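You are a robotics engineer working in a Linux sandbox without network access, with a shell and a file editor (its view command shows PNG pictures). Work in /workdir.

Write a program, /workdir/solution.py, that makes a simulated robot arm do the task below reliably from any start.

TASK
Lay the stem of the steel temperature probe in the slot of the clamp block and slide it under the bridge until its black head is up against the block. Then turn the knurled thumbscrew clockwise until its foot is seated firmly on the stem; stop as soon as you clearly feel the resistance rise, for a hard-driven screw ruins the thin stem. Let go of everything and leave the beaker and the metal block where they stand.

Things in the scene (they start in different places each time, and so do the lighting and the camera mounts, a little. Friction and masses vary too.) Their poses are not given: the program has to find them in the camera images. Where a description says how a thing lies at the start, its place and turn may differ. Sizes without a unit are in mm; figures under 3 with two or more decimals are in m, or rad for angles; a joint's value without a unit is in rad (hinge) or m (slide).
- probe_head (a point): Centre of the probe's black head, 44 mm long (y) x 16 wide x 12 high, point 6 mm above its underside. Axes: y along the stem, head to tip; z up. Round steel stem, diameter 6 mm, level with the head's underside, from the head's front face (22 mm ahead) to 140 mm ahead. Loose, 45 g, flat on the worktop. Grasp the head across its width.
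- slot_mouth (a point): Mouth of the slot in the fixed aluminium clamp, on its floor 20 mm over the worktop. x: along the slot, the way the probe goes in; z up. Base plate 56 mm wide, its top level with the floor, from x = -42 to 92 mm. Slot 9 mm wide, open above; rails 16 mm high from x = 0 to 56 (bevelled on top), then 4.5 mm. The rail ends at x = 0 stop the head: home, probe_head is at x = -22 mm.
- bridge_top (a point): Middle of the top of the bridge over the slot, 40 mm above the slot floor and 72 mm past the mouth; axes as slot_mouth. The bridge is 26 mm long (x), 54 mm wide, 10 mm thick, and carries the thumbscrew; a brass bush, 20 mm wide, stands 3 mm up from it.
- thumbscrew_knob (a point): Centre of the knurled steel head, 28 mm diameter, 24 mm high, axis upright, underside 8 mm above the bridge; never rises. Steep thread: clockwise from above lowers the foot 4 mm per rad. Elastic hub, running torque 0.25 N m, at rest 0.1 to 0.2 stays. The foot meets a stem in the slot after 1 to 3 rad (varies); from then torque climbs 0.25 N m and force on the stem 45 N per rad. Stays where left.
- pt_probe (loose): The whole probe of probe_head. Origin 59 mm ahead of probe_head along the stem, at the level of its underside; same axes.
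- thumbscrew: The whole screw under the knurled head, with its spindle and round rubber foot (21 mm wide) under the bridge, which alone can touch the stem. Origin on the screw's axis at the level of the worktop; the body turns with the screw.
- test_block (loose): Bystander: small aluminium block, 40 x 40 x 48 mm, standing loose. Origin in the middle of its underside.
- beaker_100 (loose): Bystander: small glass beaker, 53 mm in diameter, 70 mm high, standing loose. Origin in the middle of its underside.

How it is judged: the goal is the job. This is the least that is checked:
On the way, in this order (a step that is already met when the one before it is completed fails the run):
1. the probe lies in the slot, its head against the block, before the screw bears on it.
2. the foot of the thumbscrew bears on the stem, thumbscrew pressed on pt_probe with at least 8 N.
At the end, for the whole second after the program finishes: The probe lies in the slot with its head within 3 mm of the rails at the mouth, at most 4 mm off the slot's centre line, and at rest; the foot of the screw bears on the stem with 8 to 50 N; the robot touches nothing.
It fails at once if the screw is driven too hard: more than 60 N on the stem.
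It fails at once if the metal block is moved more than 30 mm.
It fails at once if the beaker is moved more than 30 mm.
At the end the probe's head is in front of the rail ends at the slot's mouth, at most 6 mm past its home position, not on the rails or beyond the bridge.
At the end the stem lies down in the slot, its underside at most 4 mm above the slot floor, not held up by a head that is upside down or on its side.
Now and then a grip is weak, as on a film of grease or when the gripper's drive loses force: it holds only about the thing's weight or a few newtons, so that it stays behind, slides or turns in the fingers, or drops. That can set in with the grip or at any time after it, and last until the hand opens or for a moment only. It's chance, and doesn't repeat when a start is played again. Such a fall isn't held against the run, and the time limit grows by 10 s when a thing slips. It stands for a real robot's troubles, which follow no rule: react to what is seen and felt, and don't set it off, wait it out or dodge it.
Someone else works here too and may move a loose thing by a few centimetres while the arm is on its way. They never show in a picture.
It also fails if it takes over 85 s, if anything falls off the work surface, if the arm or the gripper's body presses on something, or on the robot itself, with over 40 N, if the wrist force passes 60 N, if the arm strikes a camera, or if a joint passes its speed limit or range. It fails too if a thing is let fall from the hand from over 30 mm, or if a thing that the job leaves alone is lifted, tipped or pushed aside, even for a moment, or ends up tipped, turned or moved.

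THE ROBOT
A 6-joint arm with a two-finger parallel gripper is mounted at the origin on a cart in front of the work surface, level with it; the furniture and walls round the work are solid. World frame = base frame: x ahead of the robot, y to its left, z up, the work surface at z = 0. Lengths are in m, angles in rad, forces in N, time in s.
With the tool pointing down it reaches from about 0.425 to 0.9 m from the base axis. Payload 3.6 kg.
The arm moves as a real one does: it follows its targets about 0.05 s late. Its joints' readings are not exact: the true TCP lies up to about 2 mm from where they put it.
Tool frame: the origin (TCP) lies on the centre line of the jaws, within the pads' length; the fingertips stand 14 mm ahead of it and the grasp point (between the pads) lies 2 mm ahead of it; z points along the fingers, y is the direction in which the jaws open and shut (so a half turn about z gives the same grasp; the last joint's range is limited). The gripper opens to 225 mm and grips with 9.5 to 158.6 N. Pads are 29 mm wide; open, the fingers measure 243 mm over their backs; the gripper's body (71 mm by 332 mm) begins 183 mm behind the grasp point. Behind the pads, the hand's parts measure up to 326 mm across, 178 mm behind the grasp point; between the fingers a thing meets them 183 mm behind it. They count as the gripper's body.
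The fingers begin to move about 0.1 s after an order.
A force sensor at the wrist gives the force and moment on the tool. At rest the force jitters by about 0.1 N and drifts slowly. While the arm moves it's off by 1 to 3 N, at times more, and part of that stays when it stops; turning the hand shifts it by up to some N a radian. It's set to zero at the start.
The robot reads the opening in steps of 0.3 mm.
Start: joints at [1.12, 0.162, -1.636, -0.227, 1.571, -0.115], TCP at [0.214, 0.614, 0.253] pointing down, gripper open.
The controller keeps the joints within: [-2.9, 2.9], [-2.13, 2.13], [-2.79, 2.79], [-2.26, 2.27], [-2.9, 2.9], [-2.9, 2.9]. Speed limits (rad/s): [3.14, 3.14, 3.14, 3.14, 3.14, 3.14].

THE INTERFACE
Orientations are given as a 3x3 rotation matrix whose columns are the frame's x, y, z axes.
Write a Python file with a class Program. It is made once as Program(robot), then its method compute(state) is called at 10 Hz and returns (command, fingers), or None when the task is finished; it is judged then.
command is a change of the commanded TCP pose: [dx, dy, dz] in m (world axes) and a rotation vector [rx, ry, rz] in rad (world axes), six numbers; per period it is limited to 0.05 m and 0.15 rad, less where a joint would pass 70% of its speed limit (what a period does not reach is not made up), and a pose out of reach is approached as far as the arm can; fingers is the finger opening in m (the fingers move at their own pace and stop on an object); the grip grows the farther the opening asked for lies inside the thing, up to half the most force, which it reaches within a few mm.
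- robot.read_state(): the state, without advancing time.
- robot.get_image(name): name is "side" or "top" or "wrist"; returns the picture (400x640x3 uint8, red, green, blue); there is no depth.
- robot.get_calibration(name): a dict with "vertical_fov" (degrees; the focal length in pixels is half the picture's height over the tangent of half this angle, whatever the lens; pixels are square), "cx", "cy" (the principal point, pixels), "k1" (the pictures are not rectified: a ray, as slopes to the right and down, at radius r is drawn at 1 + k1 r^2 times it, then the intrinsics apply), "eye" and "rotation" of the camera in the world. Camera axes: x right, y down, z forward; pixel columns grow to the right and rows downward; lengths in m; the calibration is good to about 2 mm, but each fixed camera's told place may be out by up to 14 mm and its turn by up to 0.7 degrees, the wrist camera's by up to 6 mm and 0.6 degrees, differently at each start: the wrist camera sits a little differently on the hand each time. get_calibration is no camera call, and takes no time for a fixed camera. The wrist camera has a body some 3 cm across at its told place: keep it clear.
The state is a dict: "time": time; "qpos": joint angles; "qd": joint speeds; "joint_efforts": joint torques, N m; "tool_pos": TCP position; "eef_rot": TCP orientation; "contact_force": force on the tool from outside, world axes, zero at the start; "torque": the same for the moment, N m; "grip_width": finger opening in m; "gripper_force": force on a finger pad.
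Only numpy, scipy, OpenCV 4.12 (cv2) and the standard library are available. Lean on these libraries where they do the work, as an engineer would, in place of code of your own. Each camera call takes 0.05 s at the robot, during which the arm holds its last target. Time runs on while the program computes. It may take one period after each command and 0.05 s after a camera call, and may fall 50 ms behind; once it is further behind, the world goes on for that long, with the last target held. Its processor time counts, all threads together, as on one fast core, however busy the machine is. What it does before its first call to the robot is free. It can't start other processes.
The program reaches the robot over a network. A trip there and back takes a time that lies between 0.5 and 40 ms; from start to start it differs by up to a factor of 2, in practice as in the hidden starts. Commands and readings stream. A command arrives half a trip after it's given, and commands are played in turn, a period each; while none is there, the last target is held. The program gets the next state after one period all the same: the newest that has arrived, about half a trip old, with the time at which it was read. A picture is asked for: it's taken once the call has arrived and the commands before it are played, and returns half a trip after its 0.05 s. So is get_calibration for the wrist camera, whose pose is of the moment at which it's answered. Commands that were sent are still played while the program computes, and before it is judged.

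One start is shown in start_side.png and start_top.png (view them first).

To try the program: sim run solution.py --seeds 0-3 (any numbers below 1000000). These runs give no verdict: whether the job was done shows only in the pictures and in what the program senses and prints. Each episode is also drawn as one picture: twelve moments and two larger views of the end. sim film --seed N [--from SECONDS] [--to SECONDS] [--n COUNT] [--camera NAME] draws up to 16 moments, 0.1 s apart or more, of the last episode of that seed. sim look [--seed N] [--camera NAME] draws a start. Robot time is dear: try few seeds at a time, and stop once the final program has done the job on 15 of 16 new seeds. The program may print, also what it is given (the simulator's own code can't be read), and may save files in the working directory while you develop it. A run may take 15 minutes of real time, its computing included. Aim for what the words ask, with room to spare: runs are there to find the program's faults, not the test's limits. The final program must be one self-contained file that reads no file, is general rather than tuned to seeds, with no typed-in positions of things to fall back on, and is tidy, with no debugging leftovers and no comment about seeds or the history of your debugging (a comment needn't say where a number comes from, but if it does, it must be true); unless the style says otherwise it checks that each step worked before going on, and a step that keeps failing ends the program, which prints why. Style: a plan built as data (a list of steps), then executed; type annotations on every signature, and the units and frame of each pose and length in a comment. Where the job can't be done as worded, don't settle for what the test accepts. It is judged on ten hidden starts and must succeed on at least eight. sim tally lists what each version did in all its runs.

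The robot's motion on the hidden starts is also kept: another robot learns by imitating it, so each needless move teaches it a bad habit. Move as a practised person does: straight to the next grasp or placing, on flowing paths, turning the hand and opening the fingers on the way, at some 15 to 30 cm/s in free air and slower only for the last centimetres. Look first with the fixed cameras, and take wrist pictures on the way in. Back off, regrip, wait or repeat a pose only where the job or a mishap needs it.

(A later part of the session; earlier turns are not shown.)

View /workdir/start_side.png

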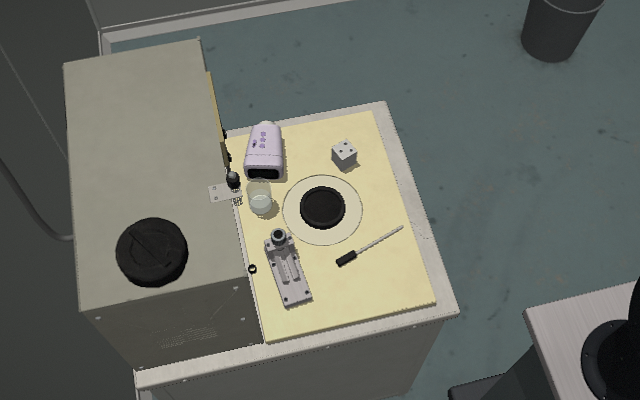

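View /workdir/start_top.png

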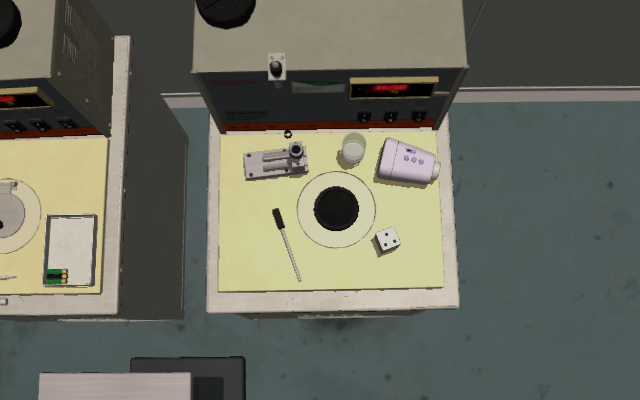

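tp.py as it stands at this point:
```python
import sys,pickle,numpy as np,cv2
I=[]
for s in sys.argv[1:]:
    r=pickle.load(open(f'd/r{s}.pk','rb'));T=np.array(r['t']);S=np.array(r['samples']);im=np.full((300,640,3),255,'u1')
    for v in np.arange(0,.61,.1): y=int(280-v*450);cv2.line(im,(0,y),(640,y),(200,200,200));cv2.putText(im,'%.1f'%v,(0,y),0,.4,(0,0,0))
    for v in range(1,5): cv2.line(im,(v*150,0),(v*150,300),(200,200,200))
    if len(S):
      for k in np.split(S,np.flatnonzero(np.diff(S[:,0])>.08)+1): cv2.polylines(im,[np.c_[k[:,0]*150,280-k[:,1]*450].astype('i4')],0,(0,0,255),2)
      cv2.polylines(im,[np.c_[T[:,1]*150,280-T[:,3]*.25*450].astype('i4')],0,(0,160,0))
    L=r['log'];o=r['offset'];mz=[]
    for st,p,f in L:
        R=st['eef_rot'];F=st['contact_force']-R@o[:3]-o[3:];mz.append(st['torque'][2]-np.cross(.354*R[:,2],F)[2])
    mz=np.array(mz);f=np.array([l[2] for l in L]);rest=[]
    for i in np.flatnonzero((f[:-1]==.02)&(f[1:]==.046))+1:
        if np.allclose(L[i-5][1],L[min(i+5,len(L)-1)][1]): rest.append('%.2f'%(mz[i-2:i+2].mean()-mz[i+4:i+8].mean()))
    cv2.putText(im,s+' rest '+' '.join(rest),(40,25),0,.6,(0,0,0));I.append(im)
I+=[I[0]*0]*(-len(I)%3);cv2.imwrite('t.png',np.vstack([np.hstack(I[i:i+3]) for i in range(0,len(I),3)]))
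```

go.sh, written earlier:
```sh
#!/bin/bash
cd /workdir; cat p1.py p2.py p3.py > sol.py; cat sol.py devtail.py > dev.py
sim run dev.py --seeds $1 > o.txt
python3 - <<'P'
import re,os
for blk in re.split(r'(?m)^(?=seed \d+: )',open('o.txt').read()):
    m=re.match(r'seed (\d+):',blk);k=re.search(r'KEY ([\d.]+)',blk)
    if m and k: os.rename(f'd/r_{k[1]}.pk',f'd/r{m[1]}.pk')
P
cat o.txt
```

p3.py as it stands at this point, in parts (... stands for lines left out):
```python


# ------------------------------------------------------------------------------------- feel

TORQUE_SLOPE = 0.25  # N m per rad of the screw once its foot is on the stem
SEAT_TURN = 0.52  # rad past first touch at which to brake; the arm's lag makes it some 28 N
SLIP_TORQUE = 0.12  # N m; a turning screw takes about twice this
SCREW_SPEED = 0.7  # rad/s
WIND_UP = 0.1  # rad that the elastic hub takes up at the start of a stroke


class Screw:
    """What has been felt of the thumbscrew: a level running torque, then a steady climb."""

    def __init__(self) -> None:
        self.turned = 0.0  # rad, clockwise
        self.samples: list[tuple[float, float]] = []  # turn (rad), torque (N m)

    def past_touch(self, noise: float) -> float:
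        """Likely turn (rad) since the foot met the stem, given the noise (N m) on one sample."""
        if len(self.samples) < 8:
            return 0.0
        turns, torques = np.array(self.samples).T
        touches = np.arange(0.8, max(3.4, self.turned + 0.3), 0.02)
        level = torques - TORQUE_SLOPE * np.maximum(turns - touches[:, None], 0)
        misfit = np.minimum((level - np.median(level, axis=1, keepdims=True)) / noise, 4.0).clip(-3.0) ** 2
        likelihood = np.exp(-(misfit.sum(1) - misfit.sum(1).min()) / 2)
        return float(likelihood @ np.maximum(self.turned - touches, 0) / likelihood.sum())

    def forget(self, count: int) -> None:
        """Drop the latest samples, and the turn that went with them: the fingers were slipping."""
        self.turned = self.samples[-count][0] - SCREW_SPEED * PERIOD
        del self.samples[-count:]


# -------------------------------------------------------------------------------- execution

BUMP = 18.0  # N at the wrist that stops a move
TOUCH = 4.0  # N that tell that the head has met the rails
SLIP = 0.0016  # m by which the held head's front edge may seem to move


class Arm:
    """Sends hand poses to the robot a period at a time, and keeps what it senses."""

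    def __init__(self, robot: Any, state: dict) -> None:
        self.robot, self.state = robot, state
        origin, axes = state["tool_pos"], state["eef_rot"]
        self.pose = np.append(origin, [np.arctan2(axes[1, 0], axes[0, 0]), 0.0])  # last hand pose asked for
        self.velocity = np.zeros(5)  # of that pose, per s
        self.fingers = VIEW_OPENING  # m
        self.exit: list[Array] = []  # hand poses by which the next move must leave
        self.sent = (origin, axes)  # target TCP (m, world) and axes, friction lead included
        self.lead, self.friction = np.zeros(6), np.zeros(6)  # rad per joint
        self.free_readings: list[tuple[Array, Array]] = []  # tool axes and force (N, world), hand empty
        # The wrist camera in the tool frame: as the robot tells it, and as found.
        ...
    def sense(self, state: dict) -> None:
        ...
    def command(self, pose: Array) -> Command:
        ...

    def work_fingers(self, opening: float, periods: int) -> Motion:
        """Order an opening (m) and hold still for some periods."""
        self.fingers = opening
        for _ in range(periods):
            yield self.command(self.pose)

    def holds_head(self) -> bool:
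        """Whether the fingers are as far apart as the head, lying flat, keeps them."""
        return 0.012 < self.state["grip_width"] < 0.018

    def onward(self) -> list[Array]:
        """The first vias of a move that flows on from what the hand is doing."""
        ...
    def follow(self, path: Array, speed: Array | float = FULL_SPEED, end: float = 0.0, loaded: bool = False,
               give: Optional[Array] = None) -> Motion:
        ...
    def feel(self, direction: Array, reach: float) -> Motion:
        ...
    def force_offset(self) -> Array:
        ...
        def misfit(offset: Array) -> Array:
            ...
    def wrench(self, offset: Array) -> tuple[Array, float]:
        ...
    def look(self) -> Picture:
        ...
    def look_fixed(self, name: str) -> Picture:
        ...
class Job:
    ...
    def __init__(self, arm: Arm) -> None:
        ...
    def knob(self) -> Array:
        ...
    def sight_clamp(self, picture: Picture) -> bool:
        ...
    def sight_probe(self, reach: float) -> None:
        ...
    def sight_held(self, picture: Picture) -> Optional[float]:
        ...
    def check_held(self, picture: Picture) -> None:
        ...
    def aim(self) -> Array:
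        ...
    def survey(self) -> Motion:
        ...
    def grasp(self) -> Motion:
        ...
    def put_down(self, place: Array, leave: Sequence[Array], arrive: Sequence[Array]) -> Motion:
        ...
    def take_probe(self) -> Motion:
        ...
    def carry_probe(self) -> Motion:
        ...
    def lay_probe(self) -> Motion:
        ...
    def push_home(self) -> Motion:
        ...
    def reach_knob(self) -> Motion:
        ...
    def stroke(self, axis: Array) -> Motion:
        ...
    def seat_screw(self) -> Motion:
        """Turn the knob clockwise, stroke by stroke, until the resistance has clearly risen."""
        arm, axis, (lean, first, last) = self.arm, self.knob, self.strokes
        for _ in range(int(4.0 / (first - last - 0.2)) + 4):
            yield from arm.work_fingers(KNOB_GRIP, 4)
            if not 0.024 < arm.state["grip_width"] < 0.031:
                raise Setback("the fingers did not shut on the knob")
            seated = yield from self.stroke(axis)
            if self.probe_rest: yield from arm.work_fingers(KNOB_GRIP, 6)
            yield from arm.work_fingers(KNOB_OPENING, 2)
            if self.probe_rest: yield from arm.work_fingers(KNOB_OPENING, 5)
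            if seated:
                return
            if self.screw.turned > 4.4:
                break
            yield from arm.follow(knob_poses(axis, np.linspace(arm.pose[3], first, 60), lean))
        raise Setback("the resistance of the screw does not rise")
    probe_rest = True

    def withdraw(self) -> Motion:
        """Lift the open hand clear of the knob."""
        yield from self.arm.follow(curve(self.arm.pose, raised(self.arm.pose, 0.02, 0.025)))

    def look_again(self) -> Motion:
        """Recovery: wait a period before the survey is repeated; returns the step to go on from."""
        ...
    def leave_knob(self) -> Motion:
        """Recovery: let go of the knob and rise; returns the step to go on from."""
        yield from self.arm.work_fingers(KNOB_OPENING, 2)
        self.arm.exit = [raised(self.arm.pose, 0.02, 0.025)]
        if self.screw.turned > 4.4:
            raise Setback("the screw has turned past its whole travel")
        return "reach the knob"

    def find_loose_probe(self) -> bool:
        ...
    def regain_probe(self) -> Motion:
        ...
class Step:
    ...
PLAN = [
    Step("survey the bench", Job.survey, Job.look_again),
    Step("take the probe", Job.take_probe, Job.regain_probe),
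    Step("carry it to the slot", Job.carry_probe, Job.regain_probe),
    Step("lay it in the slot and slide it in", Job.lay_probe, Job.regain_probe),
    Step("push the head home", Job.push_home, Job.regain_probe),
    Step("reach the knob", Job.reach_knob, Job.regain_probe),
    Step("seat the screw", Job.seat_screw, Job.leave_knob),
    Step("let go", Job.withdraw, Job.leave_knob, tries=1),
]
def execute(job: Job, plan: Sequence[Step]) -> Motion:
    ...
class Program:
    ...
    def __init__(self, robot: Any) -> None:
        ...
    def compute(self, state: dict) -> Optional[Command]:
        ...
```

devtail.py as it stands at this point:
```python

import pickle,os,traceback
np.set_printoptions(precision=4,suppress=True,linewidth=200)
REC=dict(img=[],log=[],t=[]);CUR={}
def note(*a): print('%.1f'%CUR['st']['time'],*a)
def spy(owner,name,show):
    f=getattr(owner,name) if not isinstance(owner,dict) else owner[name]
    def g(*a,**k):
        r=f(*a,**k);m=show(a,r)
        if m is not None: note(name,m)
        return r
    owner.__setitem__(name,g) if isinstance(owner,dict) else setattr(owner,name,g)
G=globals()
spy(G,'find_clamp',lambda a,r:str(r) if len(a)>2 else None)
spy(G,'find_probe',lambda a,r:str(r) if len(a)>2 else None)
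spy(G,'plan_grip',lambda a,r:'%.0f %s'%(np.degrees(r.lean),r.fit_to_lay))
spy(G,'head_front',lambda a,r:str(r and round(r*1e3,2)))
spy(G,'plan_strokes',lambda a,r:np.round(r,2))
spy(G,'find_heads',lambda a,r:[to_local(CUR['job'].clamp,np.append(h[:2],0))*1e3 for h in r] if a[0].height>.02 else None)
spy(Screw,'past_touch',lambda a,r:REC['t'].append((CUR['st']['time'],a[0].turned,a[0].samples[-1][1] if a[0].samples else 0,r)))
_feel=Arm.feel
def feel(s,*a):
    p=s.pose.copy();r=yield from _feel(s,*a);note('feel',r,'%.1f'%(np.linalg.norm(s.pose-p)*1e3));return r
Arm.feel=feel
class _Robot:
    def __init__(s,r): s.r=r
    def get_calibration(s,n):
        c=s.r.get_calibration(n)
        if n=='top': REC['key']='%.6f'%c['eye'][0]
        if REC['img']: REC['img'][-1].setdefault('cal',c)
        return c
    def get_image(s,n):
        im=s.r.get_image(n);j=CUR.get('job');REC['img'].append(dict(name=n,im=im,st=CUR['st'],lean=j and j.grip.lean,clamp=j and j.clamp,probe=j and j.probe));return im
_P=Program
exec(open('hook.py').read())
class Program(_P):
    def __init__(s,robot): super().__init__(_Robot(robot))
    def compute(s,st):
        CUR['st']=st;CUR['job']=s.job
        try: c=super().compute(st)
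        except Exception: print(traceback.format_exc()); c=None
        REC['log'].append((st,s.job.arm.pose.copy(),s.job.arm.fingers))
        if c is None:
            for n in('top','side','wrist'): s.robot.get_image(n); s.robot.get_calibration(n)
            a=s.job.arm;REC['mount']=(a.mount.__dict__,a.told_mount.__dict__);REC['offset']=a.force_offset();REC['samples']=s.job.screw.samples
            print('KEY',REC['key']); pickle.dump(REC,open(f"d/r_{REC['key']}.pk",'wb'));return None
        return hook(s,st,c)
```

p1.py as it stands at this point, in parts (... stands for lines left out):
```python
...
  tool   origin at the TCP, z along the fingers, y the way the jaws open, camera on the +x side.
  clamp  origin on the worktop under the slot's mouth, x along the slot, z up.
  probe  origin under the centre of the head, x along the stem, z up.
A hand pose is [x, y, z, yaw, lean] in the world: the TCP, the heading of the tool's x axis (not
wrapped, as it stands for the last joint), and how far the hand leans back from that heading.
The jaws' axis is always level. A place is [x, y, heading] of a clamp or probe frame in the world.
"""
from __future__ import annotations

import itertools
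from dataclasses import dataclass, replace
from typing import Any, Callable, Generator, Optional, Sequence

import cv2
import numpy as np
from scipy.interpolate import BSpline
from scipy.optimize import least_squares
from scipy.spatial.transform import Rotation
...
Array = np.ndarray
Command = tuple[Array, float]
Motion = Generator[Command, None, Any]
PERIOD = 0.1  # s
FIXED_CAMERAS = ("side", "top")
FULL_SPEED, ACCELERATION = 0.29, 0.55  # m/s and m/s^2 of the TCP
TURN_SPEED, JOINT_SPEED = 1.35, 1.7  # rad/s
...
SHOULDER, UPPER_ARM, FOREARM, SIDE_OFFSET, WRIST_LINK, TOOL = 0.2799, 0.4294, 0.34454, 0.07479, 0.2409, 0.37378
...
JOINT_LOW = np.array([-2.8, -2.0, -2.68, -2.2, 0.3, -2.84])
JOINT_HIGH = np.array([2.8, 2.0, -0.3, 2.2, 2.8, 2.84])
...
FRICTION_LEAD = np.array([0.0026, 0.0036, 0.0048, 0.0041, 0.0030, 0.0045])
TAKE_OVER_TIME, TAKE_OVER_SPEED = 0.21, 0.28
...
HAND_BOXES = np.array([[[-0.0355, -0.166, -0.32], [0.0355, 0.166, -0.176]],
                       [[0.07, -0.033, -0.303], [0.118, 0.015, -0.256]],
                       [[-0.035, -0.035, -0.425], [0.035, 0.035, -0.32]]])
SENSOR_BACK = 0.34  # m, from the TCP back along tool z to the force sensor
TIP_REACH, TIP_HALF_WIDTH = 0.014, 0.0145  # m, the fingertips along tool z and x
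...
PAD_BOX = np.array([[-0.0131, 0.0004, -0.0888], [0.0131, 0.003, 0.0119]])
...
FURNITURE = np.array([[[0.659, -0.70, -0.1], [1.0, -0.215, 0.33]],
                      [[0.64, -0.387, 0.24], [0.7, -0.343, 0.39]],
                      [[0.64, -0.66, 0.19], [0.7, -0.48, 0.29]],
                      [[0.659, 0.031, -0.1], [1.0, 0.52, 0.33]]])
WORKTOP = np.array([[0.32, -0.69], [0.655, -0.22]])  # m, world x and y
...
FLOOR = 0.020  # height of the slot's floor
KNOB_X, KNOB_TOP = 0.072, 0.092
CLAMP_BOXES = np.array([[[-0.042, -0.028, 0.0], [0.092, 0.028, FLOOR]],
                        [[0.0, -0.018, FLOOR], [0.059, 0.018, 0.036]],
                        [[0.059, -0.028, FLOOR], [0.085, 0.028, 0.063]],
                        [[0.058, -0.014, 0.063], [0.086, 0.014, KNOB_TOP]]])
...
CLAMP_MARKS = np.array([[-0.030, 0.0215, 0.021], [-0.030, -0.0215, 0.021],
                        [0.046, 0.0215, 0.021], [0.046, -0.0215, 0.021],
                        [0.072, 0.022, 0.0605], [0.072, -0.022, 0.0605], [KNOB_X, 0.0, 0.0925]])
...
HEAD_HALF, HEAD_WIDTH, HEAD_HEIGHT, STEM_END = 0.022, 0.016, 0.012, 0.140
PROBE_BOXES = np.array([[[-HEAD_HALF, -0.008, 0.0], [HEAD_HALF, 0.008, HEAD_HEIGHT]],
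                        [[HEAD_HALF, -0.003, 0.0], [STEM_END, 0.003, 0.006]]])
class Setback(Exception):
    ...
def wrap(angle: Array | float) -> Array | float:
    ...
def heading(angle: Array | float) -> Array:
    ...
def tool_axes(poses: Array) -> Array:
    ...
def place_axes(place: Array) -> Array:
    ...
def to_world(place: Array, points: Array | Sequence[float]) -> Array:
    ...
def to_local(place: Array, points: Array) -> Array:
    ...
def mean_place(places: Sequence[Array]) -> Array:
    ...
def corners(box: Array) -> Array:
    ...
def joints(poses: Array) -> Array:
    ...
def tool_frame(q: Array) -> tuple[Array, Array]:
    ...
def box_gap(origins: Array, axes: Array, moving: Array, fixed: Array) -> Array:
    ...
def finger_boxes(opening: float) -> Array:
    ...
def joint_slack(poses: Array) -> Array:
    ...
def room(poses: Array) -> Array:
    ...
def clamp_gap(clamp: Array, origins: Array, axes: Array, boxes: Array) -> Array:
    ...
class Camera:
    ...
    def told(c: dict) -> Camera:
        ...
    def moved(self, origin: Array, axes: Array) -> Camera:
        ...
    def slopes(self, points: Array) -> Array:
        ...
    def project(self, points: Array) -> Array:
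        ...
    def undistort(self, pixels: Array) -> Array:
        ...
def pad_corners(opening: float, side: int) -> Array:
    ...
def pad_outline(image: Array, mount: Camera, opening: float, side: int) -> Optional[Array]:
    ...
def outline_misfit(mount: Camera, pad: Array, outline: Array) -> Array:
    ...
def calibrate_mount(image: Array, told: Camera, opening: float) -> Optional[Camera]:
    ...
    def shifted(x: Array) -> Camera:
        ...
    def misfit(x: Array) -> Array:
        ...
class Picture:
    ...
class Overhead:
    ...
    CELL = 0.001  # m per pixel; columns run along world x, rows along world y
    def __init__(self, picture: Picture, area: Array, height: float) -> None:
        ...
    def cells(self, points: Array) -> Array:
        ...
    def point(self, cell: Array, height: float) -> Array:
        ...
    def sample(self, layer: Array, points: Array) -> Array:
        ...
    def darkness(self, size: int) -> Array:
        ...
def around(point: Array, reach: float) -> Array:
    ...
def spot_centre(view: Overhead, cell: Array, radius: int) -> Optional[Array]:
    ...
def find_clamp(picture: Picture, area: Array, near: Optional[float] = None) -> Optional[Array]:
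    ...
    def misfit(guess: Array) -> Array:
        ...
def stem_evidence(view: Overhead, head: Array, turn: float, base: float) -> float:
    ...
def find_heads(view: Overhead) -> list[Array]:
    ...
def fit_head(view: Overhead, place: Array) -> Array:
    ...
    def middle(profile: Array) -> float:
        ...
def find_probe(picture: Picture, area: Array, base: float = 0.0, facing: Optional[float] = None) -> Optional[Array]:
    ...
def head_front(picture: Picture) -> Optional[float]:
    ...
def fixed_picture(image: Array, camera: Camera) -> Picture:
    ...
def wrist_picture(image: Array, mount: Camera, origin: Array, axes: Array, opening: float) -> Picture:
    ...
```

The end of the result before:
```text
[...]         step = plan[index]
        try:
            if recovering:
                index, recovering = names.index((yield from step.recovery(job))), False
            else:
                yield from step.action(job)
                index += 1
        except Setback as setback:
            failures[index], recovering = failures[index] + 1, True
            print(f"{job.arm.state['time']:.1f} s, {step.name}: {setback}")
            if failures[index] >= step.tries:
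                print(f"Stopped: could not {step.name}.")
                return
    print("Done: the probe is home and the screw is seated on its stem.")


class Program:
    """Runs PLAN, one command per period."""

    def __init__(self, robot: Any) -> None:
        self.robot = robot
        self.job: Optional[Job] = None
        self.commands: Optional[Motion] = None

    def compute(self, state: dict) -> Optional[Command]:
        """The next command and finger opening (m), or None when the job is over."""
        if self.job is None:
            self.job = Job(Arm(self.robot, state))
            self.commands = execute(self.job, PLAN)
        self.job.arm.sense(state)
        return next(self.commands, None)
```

```bash
cd /workdir; python3 tp.py 0 1 2 3 4 5; sim tally | tail -20
```

View /workdir/t.png

```text
version 1, look.py: 1 runs, on seeds 0; peak wrist force 0 N, highest fall 0 mm, largest shift of a thing to be left alone 0 mm
version 2, ex1.py: 1 runs, on seeds 0; peak wrist force 4 N, highest fall 0 mm, largest shift of a thing to be left alone 0 mm
version 3, ex2.py: 1 runs, on seeds 0; peak wrist force 4 N, highest fall 0 mm, largest shift of a thing to be left alone 0 mm
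version 4, look.py: 24 runs, on seeds 0-23; peak wrist force 0 N, highest fall 0 mm, largest shift of a thing to be left alone 0 mm
version 5, look.py: 24 runs, on seeds 0-23; peak wrist force 0 N, highest fall 0 mm, largest shift of a thing to be left alone 0 mm
version 6, ex3.py: 1 runs, on seeds 0; peak wrist force 18 N, highest fall 0 mm, largest shift of a thing to be left alone 0 mm
version 7, dev.py: 1 runs, on seeds 3; peak wrist force 21 N, highest fall 0 mm, largest shift of a thing to be left alone 0 mm
version 8, dev.py: 1 runs, on seeds 3; peak wrist force 16 N, highest fall 0 mm, largest shift of a thing to be left alone 0 mm
version 9, dev.py: 1 runs, on seeds 3; peak wrist force 34 N, highest fall 0 mm, largest shift of a thing to be left alone 0 mm
version 10, dev.py: 1 runs, on seeds 3; peak wrist force 13 N, highest fall 0 mm, largest shift of a thing to be left alone 0 mm
version 11, dev.py: 3 runs, on seeds 0,2-3; peak wrist force 17 N, highest fall 0 mm, largest shift of a thing to be left alone 0 mm
version 12, dev.py: 6 runs, on seeds 0-5; peak wrist force 18 N, highest fall 0 mm, largest shift of a thing to be left alone 0 mm
The program as it stands hasn't run.
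```

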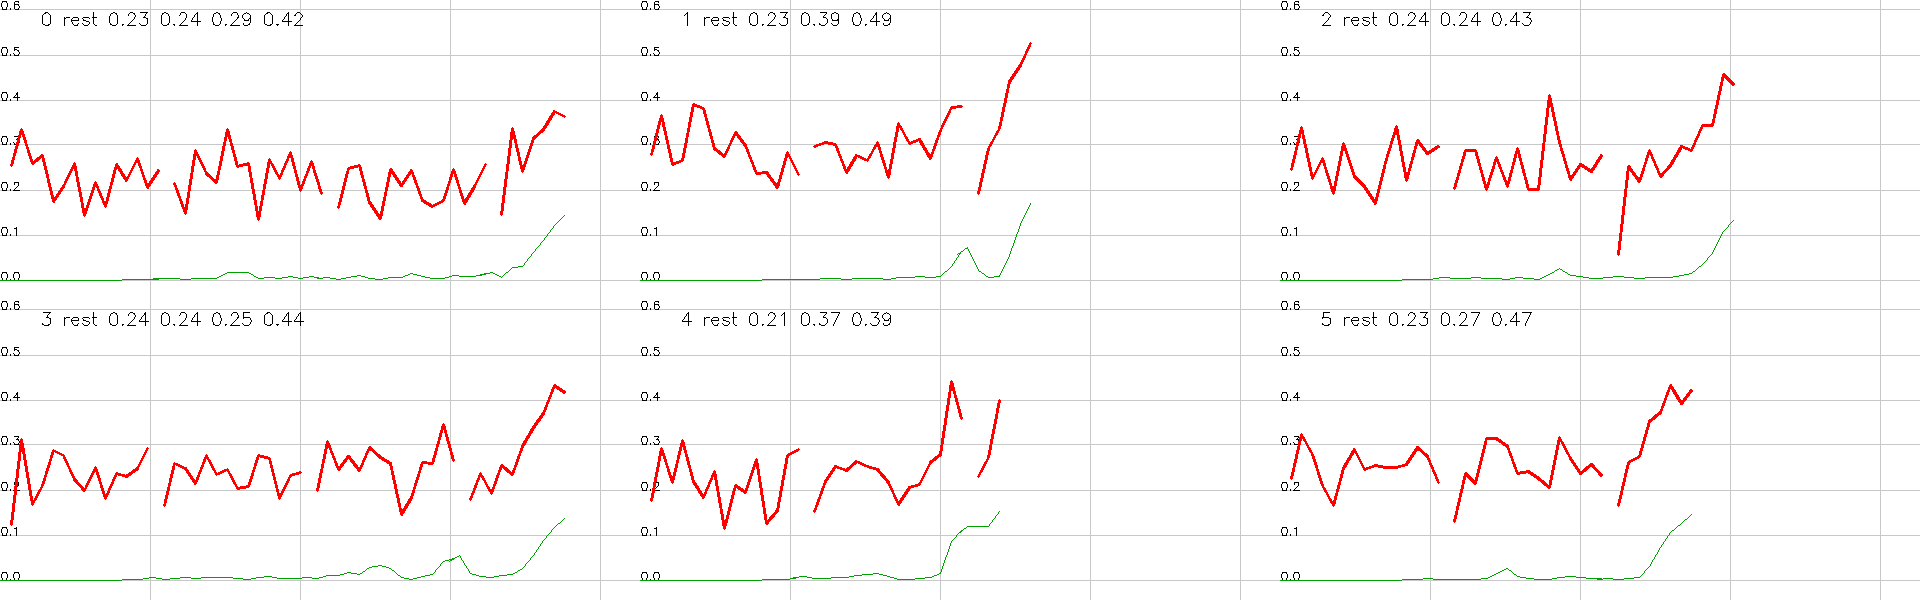

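```bash
cd /workdir; cat > ends.py <<'E'
import sys,pickle,numpy as np
np.set_printoptions(precision=2,suppress=True,linewidth=220,floatmode='fixed')
for s in sys.argv[1:]:
    r=pickle.load(open(f'd/r{s}.pk','rb'));L=r['log'];o=r['offset'];mz=[];yaw=[]
    for st,p,f in L:
        R=st['eef_rot'];F=st['contact_force']-R@o[:3]-o[3:];mz.append(st['torque'][2]-np.cross(.354*R[:,2],F)[2]);yaw.append(np.arctan2(-R[0,1],R[1,1]))
    mz=np.array(mz);f=np.array([l[2] for l in L]);yaw=np.unwrap(yaw);cy=np.array([l[1][3] for l in L])
    print('seed',s,'lean %.2f'%L[-8][1][4])
    for i in np.flatnonzero((f[:-1]==.046)&(f[1:]==.02))+1: print(' start',mz[i:i+13],' yaw',(yaw[i]-yaw[i+4:i+12]))
    for i in np.flatnonzero((f[:-1]==.02)&(f[1:]==.046))+1: print(' end  ',mz[i-9:i+9],' yaw',(yaw[i-9:i-2]-yaw[i]))
E
python3 ends.py 0 1 2 3 4 5
```

```text
seed 0 lean 0.35
 start [ 0.01  0.02 -0.01  0.14 -0.00  0.09  0.15  0.25  0.33  0.26  0.28  0.18  0.21]  yaw [0.00 0.01 0.06 0.13 0.20 0.27 0.34 0.41]
 start [-0.00  0.01 -0.03 -0.02 -0.01  0.10  0.06  0.21  0.15  0.29  0.24  0.22  0.34]  yaw [-0.01  0.00  0.05  0.12  0.19  0.26  0.33  0.40]
 start [ 0.02 -0.01 -0.03 -0.00 -0.03  0.16  0.00  0.16  0.25  0.25  0.17  0.13  0.24]  yaw [-0.01  0.00  0.06  0.13  0.20  0.27  0.34  0.41]
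 start [ 0.04 -0.00 -0.02 -0.07 -0.03  0.20  0.14  0.14  0.33  0.24  0.31  0.33  0.37]  yaw [-0.01  0.00  0.06  0.13  0.20  0.27  0.34  0.41]
 end   [ 0.28  0.21  0.25  0.11  0.14  0.20  0.24  0.19  0.20  0.18  0.21 -0.06 -0.02 -0.06 -0.03 -0.05  0.01 -0.22]  yaw [0.22 0.15 0.08 0.02 0.00 0.00 0.00]
 end   [ 0.20  0.27  0.20  0.15  0.17  0.21  0.20  0.22  0.21  0.20  0.21 -0.01 -0.03 -0.05  0.00 -0.06 -0.02 -0.15]  yaw [0.22 0.15 0.08 0.02 0.00 0.00 0.00]
 end   [ 0.17  0.21  0.26  0.21  0.19  0.23  0.23  0.23  0.26  0.27  0.25 -0.05 -0.11 -0.03 -0.04 -0.06 -0.03 -0.21]  yaw [ 0.22  0.15  0.08  0.02 -0.00 -0.00 -0.00]
 end   [ 0.33  0.37  0.36  0.32  0.44  0.37  0.41  0.38  0.42  0.41  0.42 -0.01 -0.02 -0.04  0.00 -0.03 -0.01  0.06]  yaw [ 0.22  0.15  0.08  0.02 -0.00 -0.00 -0.00]
seed 1 lean 0.35
 start [-0.07  0.01 -0.01  0.09 -0.01  0.17  0.17  0.24  0.33  0.22  0.23  0.35  0.35]  yaw [0.00 0.01 0.06 0.13 0.20 0.27 0.34 0.41]
 start [-0.00  0.03  0.00 -0.02  0.03  0.19  0.16  0.28  0.29  0.29  0.23  0.26  0.25]  yaw [-0.01  0.00  0.05  0.12  0.19  0.26  0.33  0.40]
 start [ 0.01  0.04 -0.03 -0.03 -0.01  0.15  0.17  0.19  0.29  0.33  0.44  0.47  0.52]  yaw [-0.01  0.00  0.06  0.13  0.20  0.27  0.34  0.41]
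 end   [ 0.18  0.26  0.21  0.19  0.22  0.26  0.28  0.22  0.25  0.26  0.26  0.10  0.06  0.02  0.01  0.00  0.02 -0.06]  yaw [0.22 0.15 0.08 0.02 0.00 0.00 0.00]
 end   [ 0.32  0.38  0.38  0.41  0.36  0.40  0.39  0.39  0.39  0.38  0.39  0.09  0.01 -0.02  0.01 -0.01 -0.01 -0.15]  yaw [ 0.22  0.15  0.08  0.02  0.00 -0.00  0.00]
 end   [ 0.44  0.47  0.52  0.47  0.48  0.52  0.50  0.50  0.50  0.53  0.51  0.06  0.01  0.00  0.04  0.01  0.03 -0.11]  yaw [ 0.22  0.15  0.08  0.02 -0.00 -0.00 -0.00]
seed 2 lean 0.40
 start [-0.08 -0.01 -0.05 -0.21 -0.05  0.06  0.21  0.21  0.31  0.20  0.24  0.16  0.28]  yaw [0.00 0.01 0.06 0.12 0.19 0.26 0.33 0.40]
 start [ 0.06  0.04  0.01 -0.03  0.01  0.21  0.08  0.19  0.27  0.27  0.19  0.26  0.19]  yaw [-0.01 -0.00  0.05  0.12  0.19  0.26  0.33  0.40]
 start [ 0.04  0.03  0.01 -0.02  0.03  0.24  0.14  0.05  0.25  0.22  0.28  0.23  0.25]  yaw [-0.01  0.00  0.05  0.12  0.19  0.26  0.33  0.40]
 end   [ 0.29  0.26  0.28  0.25  0.19  0.24  0.26  0.29  0.27  0.23  0.26  0.12  0.01  0.05  0.02  0.04  0.01 -0.16]  yaw [0.22 0.15 0.08 0.03 0.00 0.00 0.00]
 end   [ 0.25  0.23  0.27  0.23  0.20  0.26  0.25  0.25  0.28  0.26  0.27  0.13  0.02 -0.00  0.04  0.02  0.04 -0.14]  yaw [ 0.22  0.15  0.08  0.02  0.00  0.00 -0.00]
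 end   [0.34 0.45 0.43 0.38 0.37 0.45 0.43 0.45 0.46 0.46 0.45 0.10 0.03 0.04 0.01 0.01 0.04 0.06]  yaw [ 0.22  0.15  0.08  0.02  0.00 -0.00 -0.00]
seed 3 lean 0.30
 start [ 0.01  0.02 -0.02  0.13 -0.04  0.12  0.10  0.13  0.32  0.17  0.21  0.29  0.28]  yaw [0.00 0.01 0.06 0.13 0.20 0.27 0.34 0.41]
 start [-0.02  0.01 -0.03  0.01  0.00  0.11  0.10  0.17  0.26  0.25  0.22  0.28  0.24]  yaw [-0.01  0.00  0.06  0.13  0.20  0.27  0.34  0.41]
 start [-0.00 -0.01 -0.03 -0.04 -0.02  0.16  0.20  0.20  0.31  0.24  0.27  0.24  0.29]  yaw [-0.01  0.00  0.06  0.13  0.20  0.27  0.34  0.41]
 start [ 0.05  0.00 -0.02  0.06 -0.02  0.12  0.03  0.18  0.24  0.19  0.25  0.24  0.30]  yaw [-0.01  0.01  0.06  0.13  0.20  0.27  0.34  0.41]
 end   [ 0.24  0.26  0.30  0.14  0.24  0.25  0.23  0.24  0.23  0.24  0.24  0.02  0.02  0.02 -0.01  0.01 -0.00 -0.10]  yaw [0.22 0.15 0.08 0.02 0.00 0.00 0.00]
 end   [ 0.19  0.24  0.25  0.20  0.19  0.23  0.24  0.24  0.22  0.24  0.22 -0.05  0.01  0.01 -0.02  0.00 -0.01 -0.07]  yaw [ 0.22  0.15  0.08  0.02 -0.00 -0.00 -0.00]
 end   [ 0.26  0.34  0.27  0.19  0.22  0.23  0.24  0.24  0.25  0.24  0.25  0.04 -0.01 -0.01 -0.01  0.01 -0.01 -0.08]  yaw [ 0.22  0.15  0.08  0.02 -0.00 -0.00 -0.00]
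 end   [ 0.37  0.43  0.42  0.36  0.41  0.41  0.42  0.42  0.40  0.44  0.43  0.02  0.02 -0.01 -0.01 -0.01 -0.03 -0.07]  yaw [ 0.22  0.15  0.08  0.02 -0.00 -0.00 -0.00]
seed 4 lean 0.35
 start [-0.06  0.01 -0.02  0.16 -0.05 -0.01  0.12  0.17  0.29  0.22  0.31  0.22  0.18]  yaw [0.00 0.01 0.06 0.13 0.20 0.27 0.34 0.41]
 start [-0.00 -0.03 -0.02 -0.02 -0.00  0.07  0.06  0.15  0.22  0.25  0.24  0.26  0.25]  yaw [-0.01  0.00  0.06  0.13  0.20  0.27  0.34  0.41]
 start [ 0.00 -0.00 -0.04 -0.02 -0.02  0.16  0.18  0.23  0.27  0.40  0.36  0.44  0.41]  yaw [-0.01  0.00  0.05  0.12  0.19  0.26  0.32  0.34]
 end   [ 0.16  0.28  0.29  0.26  0.19  0.23  0.24  0.22  0.22  0.24  0.24  0.02  0.02  0.02  0.01  0.03  0.01 -0.10]  yaw [0.22 0.15 0.08 0.02 0.00 0.00 0.00]
 end   [ 0.28  0.44  0.36  0.37  0.33  0.39  0.39  0.37  0.40  0.39  0.35  0.05  0.02  0.00  0.01 -0.01  0.02 -0.06]  yaw [ 0.22  0.15  0.08  0.02 -0.00 -0.00 -0.00]
 end   [ 0.23  0.27  0.40  0.36  0.44  0.41  0.38  0.40  0.39  0.41  0.39  0.09 -0.03 -0.00  0.00  0.00  0.01 -0.12]  yaw [0.22 0.15 0.08 0.02 0.00 0.00 0.00]
seed 5 lean 0.25
 start [ 0.02  0.03  0.01 -0.03  0.02  0.07  0.17  0.22  0.32  0.28  0.21  0.17  0.25]  yaw [0.00 0.01 0.06 0.13 0.19 0.26 0.33 0.40]
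 start [ 0.02  0.03 -0.01 -0.08  0.01  0.13  0.09  0.13  0.24  0.22  0.32  0.31  0.30]  yaw [-0.01 -0.00  0.05  0.12  0.19  0.26  0.33  0.40]
 start [ 0.02  0.04 -0.01  0.00  0.02  0.18  0.12  0.16  0.26  0.27  0.35  0.37  0.43]  yaw [-0.01 -0.00  0.05  0.12  0.19  0.26  0.33  0.40]
 end   [ 0.30  0.28  0.22  0.20  0.19  0.22  0.23  0.22  0.22  0.22  0.24  0.05 -0.03 -0.02 -0.00 -0.01 -0.00 -0.08]  yaw [0.23 0.16 0.09 0.03 0.00 0.00 0.00]
 end   [ 0.24  0.26  0.23  0.23  0.21  0.25  0.33  0.25  0.26  0.24  0.26  0.01 -0.04 -0.02 -0.02 -0.02 -0.02 -0.08]  yaw [ 0.22  0.15  0.08  0.02 -0.00 -0.00 -0.00]
 end   [ 0.43  0.39  0.42  0.41  0.47  0.45  0.45  0.47  0.46  0.45  0.45  0.07 -0.01 -0.01 -0.03 -0.01 -0.01  0.02]  yaw [ 0.22  0.15  0.08  0.02  0.00 -0.00  0.00]
```

```bash
cd /workdir; cat > hook.py <<'E'
def hook(s,st,c): return c
_stroke=Job.stroke
def stroke(self,axis):
    arm,(lean,first,last)=self.arm,self.strokes
    if self.screw.turned<1.9: return (yield from _stroke(self,axis))
    o=arm.force_offset();y0=arm.pose[3]
    while arm.pose[3]>last+.07:
        for k in range(2):
            axis+=2e-5*arm.wrench(o)[0]
            yield arm.command(knob_poses(axis,arm.pose[3]-.03,lean))
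        T=[]
        for k in range(6):
            yield arm.command(arm.pose);T.append(arm.wrench(o)[1])
        print('%.2f %.3f'%(y0-arm.pose[3],np.mean(T[2:])))
        if np.mean(T[2:])>.45:
            for j in range(4):
                T=[]
                for k in range(6):
                    yield arm.command(arm.pose);T.append(arm.wrench(o)[1])
                print('hold %.3f'%np.mean(T))
            return True
    return False
Job.stroke=stroke
E
./go.sh 5 | tail -32; python3 tp.py 5; python3 ends.py 5
```

```text
    4.2 find_probe [ 0.4148 -0.2646 -1.8807]
    4.2 plan_grip 33 True
    5.0 find_clamp None
    5.0 find_probe [ 0.4144 -0.265  -1.8828]
    5.0 plan_grip 33 True
    6.2 head_front -0.75
    6.8 head_front -0.75
    8.2 head_front -0.5
    8.2 find_clamp [ 0.5622 -0.2705 -1.6668]
    10.7 feel True 3.5
    10.9 plan_strokes [ 0.25  0.52 -0.68]
    13.4 find_clamp [ 0.563  -0.2709 -1.6671]
    13.4 find_heads [array([-22.8692,  -1.2184,   0.    ])]
    0.06 0.093
    0.12 0.129
    0.18 0.207
    0.24 0.281
    0.30 0.305
    0.36 0.338
    0.42 0.349
    0.48 0.369
    0.54 0.410
    0.60 0.424
    0.66 0.458
    hold 0.463
    hold 0.456
    hold 0.461
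    hold 0.454
    Done: the probe is home and the screw is seated on its stem.
    KEY 0.202663
seed 5 drawn, picture: /workdir/pics/film_66_5.png
1 run
seed 5 lean 0.25
 start [-0.06  0.01  0.01  0.01 -0.01  0.10  0.12  0.23  0.34  0.21  0.25  0.28  0.27]  yaw [0.00 0.01 0.06 0.12 0.19 0.26 0.33 0.40]
 start [ 0.03  0.02 -0.02  0.00  0.02  0.10  0.09  0.22  0.28  0.26  0.30  0.24  0.26]  yaw [-0.01 -0.00  0.05  0.12  0.19  0.26  0.33  0.40]
 start [ 0.08  0.04 -0.00  0.08  0.01  0.12  0.05  0.09  0.07  0.09  0.09  0.09  0.08]  yaw [-0.01 -0.00  0.03  0.05  0.05  0.05  0.05  0.05]
 end   [ 0.25  0.25  0.27  0.21  0.19  0.22  0.21  0.22  0.23  0.22  0.24  0.11 -0.01 -0.01 -0.02  0.00 -0.02 -0.09]  yaw [0.23 0.16 0.09 0.03 0.00 0.00 0.00]
 end   [ 0.25  0.23  0.20  0.10  0.22  0.24  0.30  0.26  0.23  0.26  0.25 -0.00 -0.00 -0.02 -0.04 -0.01 -0.02 -0.16]  yaw [ 0.22  0.15  0.08  0.02 -0.00 -0.00 -0.00]
 end   [ 0.44  0.46  0.45  0.46  0.46  0.44  0.46  0.42  0.45  0.44  0.44  0.04  0.06  0.01  0.03 -0.01  0.00  0.02]  yaw [ 0.00  0.00  0.00  0.00  0.00 -0.00 -0.00]
```

```bash
cd /workdir; echo 'def hook(s,st,c): return c' > hook.py; python3 - <<'E'
s=open('p3.py').read()
a=s.index('TORQUE_SLOPE =');b=s.index('# -------------------------------------------------------------------------------- execution')
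s=s[:a]+'''SCREW_SPEED = 0.7  # rad/s
SCREW_TRAVEL = 4.4  # rad; a screw that has turned this far without resistance has missed the stem
RUNNING_TORQUE, SLIP_TORQUE = 0.24, 0.11  # N m: the free screw takes the first, slipping fingers give less than the second
HUB = 1.15  # N m per rad that the elastic hub winds up
CLIMBS = np.array([0.25, 0.35, 0.42, 0.5])  # N m per rad of the hand by which the torque may climb on the stem
# Rises over the running torque (N m): worth a reading at rest, enough at rest, and time to brake.
# The hand needs about 0.04 N m to stop; at the screw's rated 180 N per N m it ends at some 30 N.
DOUBTFUL_RISE, FIRM_RISE, BRAKING_RISE = 0.04, 0.125, 0.135


class Screw:
    """What has been felt of the thumbscrew: a level running torque, then a steady climb."""

    def __init__(self) -> None:
        self.turned = -RUNNING_TORQUE / HUB  # rad, clockwise, less what the hub has yet to wind up
        self.reached = 0.0  # rad, the turn at which the last stroke ended
        self.moving: list[tuple[float, float]] = []  # turn (rad), torque (N m) read on the move
        self.resting: list[tuple[float, float]] = []  # the same, read at rest

    def rise(self, noise: float) -> float:
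        """Likely rise (N m) of the torque by now, given the noise (N m) on one moving reading."""
        if len(self.moving) < 8:
            return 0.0
        touches, climbs = (a.reshape(-1, 1) for a in np.meshgrid(np.arange(0.7, max(3.4, self.turned + 0.3), 0.03), CLIMBS))

        def rises(turns: Array | float) -> Array:
            return climbs * np.maximum(turns - touches, 0)

        turns, torques = np.array(self.moving).T
        level = torques - rises(turns)
        misfit = (np.clip((level - np.median(level, axis=1, keepdims=True)) / noise, -2.5, 4.0) ** 2).sum(1)
        for turn, torque in self.resting:
            misfit += ((torque - RUNNING_TORQUE - rises(turn)[:, 0]) / 0.02) ** 2
        likelihood = np.exp((misfit.min() - misfit) / 2)
        return float(likelihood @ rises(self.turned)[:, 0] / likelihood.sum())

    def let_go(self, torque: float) -> None:
        """Note that the hub, wound up to this torque (N m), has sprung back."""
        self.reached = max(self.reached, self.turned)
        self.turned = self.reached - torque / HUB


'''+s[b:]
a=s.index('    def stroke(self');b=s.index('    def withdraw(')
s=s[:a]+'''    def stroke(self, axis: Array, offset: Array) -> Motion:
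        """Turn the held knob for one stroke; returns the torque's likely rise (N m).

        The axis (m, world) is moved to where it is felt; offset is the Arm's force_offset.
        """
        arm, screw, (lean, _, last) = self.arm, self.screw, self.strokes
        noise, full, origin = 0.02 + 0.08 * np.sin(lean), SCREW_SPEED * PERIOD, screw.turned + arm.pose[3]
        step, rise, torques = full / 2, 0.0, []
        while arm.pose[3] - 1.5 * full > last - 0.02 and rise < BRAKING_RISE:
            axis += 2e-5 * arm.wrench(offset)[0]
            yield arm.command(knob_poses(axis, arm.pose[3] - step, lean))
            step, screw.turned = full, origin - arm.yaw()
            force, torque = arm.wrench(offset)
            if np.linalg.norm(force) > 2 * BUMP:
                break
            if screw.turned > screw.reached - full / 2:
                torques.append(torque)
                screw.moving.append((screw.turned, torque))
            if len(torques) > 2 and np.mean(torques[-3:]) < SLIP_TORQUE:
                print("the fingers slip on the knob; gripping it again")
                origin -= screw.turned - screw.moving[-3][0] + 2 * full
                del screw.moving[-3:]
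                break
            rise = screw.rise(noise)
            if len(torques) > 1 and min(torques[-2:]) > RUNNING_TORQUE + 1.3 * BRAKING_RISE:
                rise = BRAKING_RISE
        yield arm.command(knob_poses(axis, arm.pose[3] - full / 2, lean))
        screw.turned = origin - arm.pose[3]
        return rise

    def weigh_knob(self, offset: Array) -> Motion:
        """Come to rest and let go of the knob; returns the torque (N m) that went with it."""
        torques = []
        for opening in 3 * [KNOB_GRIP] + 4 * [KNOB_OPENING]:
            yield from self.arm.work_fingers(opening, 1)
            torques.append(self.arm.wrench(offset)[1])
        return float(np.median(torques[1:4]) - np.mean(torques[-2:]))

    def seat_screw(self) -> Motion:
        """Turn the knob clockwise, stroke by stroke, until the resistance has clearly risen."""
        arm, screw, axis, (lean, first, last) = self.arm, self.screw, self.knob, self.strokes
        for _ in range(int(SCREW_TRAVEL / (first - last - 0.25)) + 3):
            yield from arm.work_fingers(KNOB_GRIP, 4)
            if not 0.024 < arm.state["grip_width"] < 0.031:
                raise Setback("the fingers did not shut on the knob")
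            offset = arm.force_offset()
            torque = RUNNING_TORQUE + (yield from self.stroke(axis, offset))
            if torque > RUNNING_TORQUE + DOUBTFUL_RISE:
                felt = yield from self.weigh_knob(offset)
                if felt > RUNNING_TORQUE + FIRM_RISE:
                    print(f"seated: the torque has risen by {felt - RUNNING_TORQUE:.2f} N m")
                    return
                if felt > 0.75 * RUNNING_TORQUE:  # less than that is a grip that gave way
                    screw.resting.append((screw.turned, felt))
                    torque = felt
            else:
                yield from arm.work_fingers(KNOB_OPENING, 2)
            screw.let_go(torque)
            if screw.reached > SCREW_TRAVEL:
                break
            yield from arm.follow(knob_poses(axis, np.linspace(arm.pose[3], first, 60), lean))
        raise Setback("the resistance of the screw does not rise")

'''+s[b:]
s=s.replace("if self.screw.turned > 4.4:","if self.screw.reached > SCREW_TRAVEL:")
s=s.replace('''    def holds_head(self)''','''    def yaw(self) -> float:
        """The hand's yaw (rad) as it is read."""
        jaws = self.state["eef_rot"][:, 1]
        return self.pose[3] + wrap(np.arctan2(jaws[0], -jaws[1]) - self.pose[3])

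    def holds_head(self)''')
open('p3.py','w').write(s)
d=open('devtail.py').read()
d=d.replace("spy(Screw,'past_touch',lambda a,r:REC['t'].append((CUR['st']['time'],a[0].turned,a[0].samples[-1][1] if a[0].samples else 0,r)))","spy(Screw,'rise',lambda a,r:REC['t'].append((CUR['st']['time'],a[0].turned,0,r)))\nspy(Screw,'let_go',lambda a,r:'%.2f %.3f'%(a[0].reached,a[1]))").replace("screw.samples","screw.moving")
open('devtail.py','w').write(d)
t=open('tp.py').read().replace("*.25*450","*450").replace(">.08",">.085")
open('tp.py','w').write(t)
E
cat > mc.py <<'E'
# offline Monte Carlo of the stopping rule
exec(open('p1.py').read().replace('from __future__ import annotations','from __future__ import annotations')+open('p2.py').read()+open('p3.py').read())
rng=np.random.default_rng(0)
for climb in (.25,.42,.5):
  out=[];W=[]
  for n in range(300):
    touch=rng.uniform(1,3);sc=Screw();u=0;w=0;off=rng.normal()*.02
    tq=lambda u:.235+climb*max(u-touch,0)
    while 1:
        u0=u-tq(u)/1.15;o=sc.turned;rise=0;T=[];off=.7*off+rng.normal()*.015
        for k in range(16):
            a=max(.035+.07*k-.045,0);sc.turned=o+a;t=min(1.15*a,tq(max(u,u0+a)))+off+rng.normal()*.045
            if sc.turned>sc.reached-.035: T.append(t);sc.moving.append((sc.turned,t))
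            rise=sc.rise(.047)
            if len(T)>1 and min(T[-2:])>.24+1.3*BRAKING_RISE: rise=BRAKING_RISE
            if rise>=BRAKING_RISE:break
        a+=.08;u=max(u,u0+a);sc.turned=o+a;t=.24+rise
        if rise>DOUBTFUL_RISE:
            f=min(tq(u),1.15*a)+rng.normal()*.015;w+=1
            if f>.24+FIRM_RISE:break
            sc.resting.append((sc.turned,f));t=f
        sc.let_go(t)
    out.append(tq(u)-.235);W.append(w)
  print(climb,np.percentile(out,[0,1,10,50,90,99,100]).round(3),np.bincount(W))
E
python3 mc.py
```

```text
0.25 [0.112 0.118 0.136 0.159 0.184 0.205 0.218] [  0 186 102  11   0   1]
0.42 [0.123 0.129 0.159 0.189 0.223 0.243 0.263] [  0 262  36   2]
0.5 [0.125 0.138 0.161 0.204 0.247 0.278 0.294] [  0 272  28]
```

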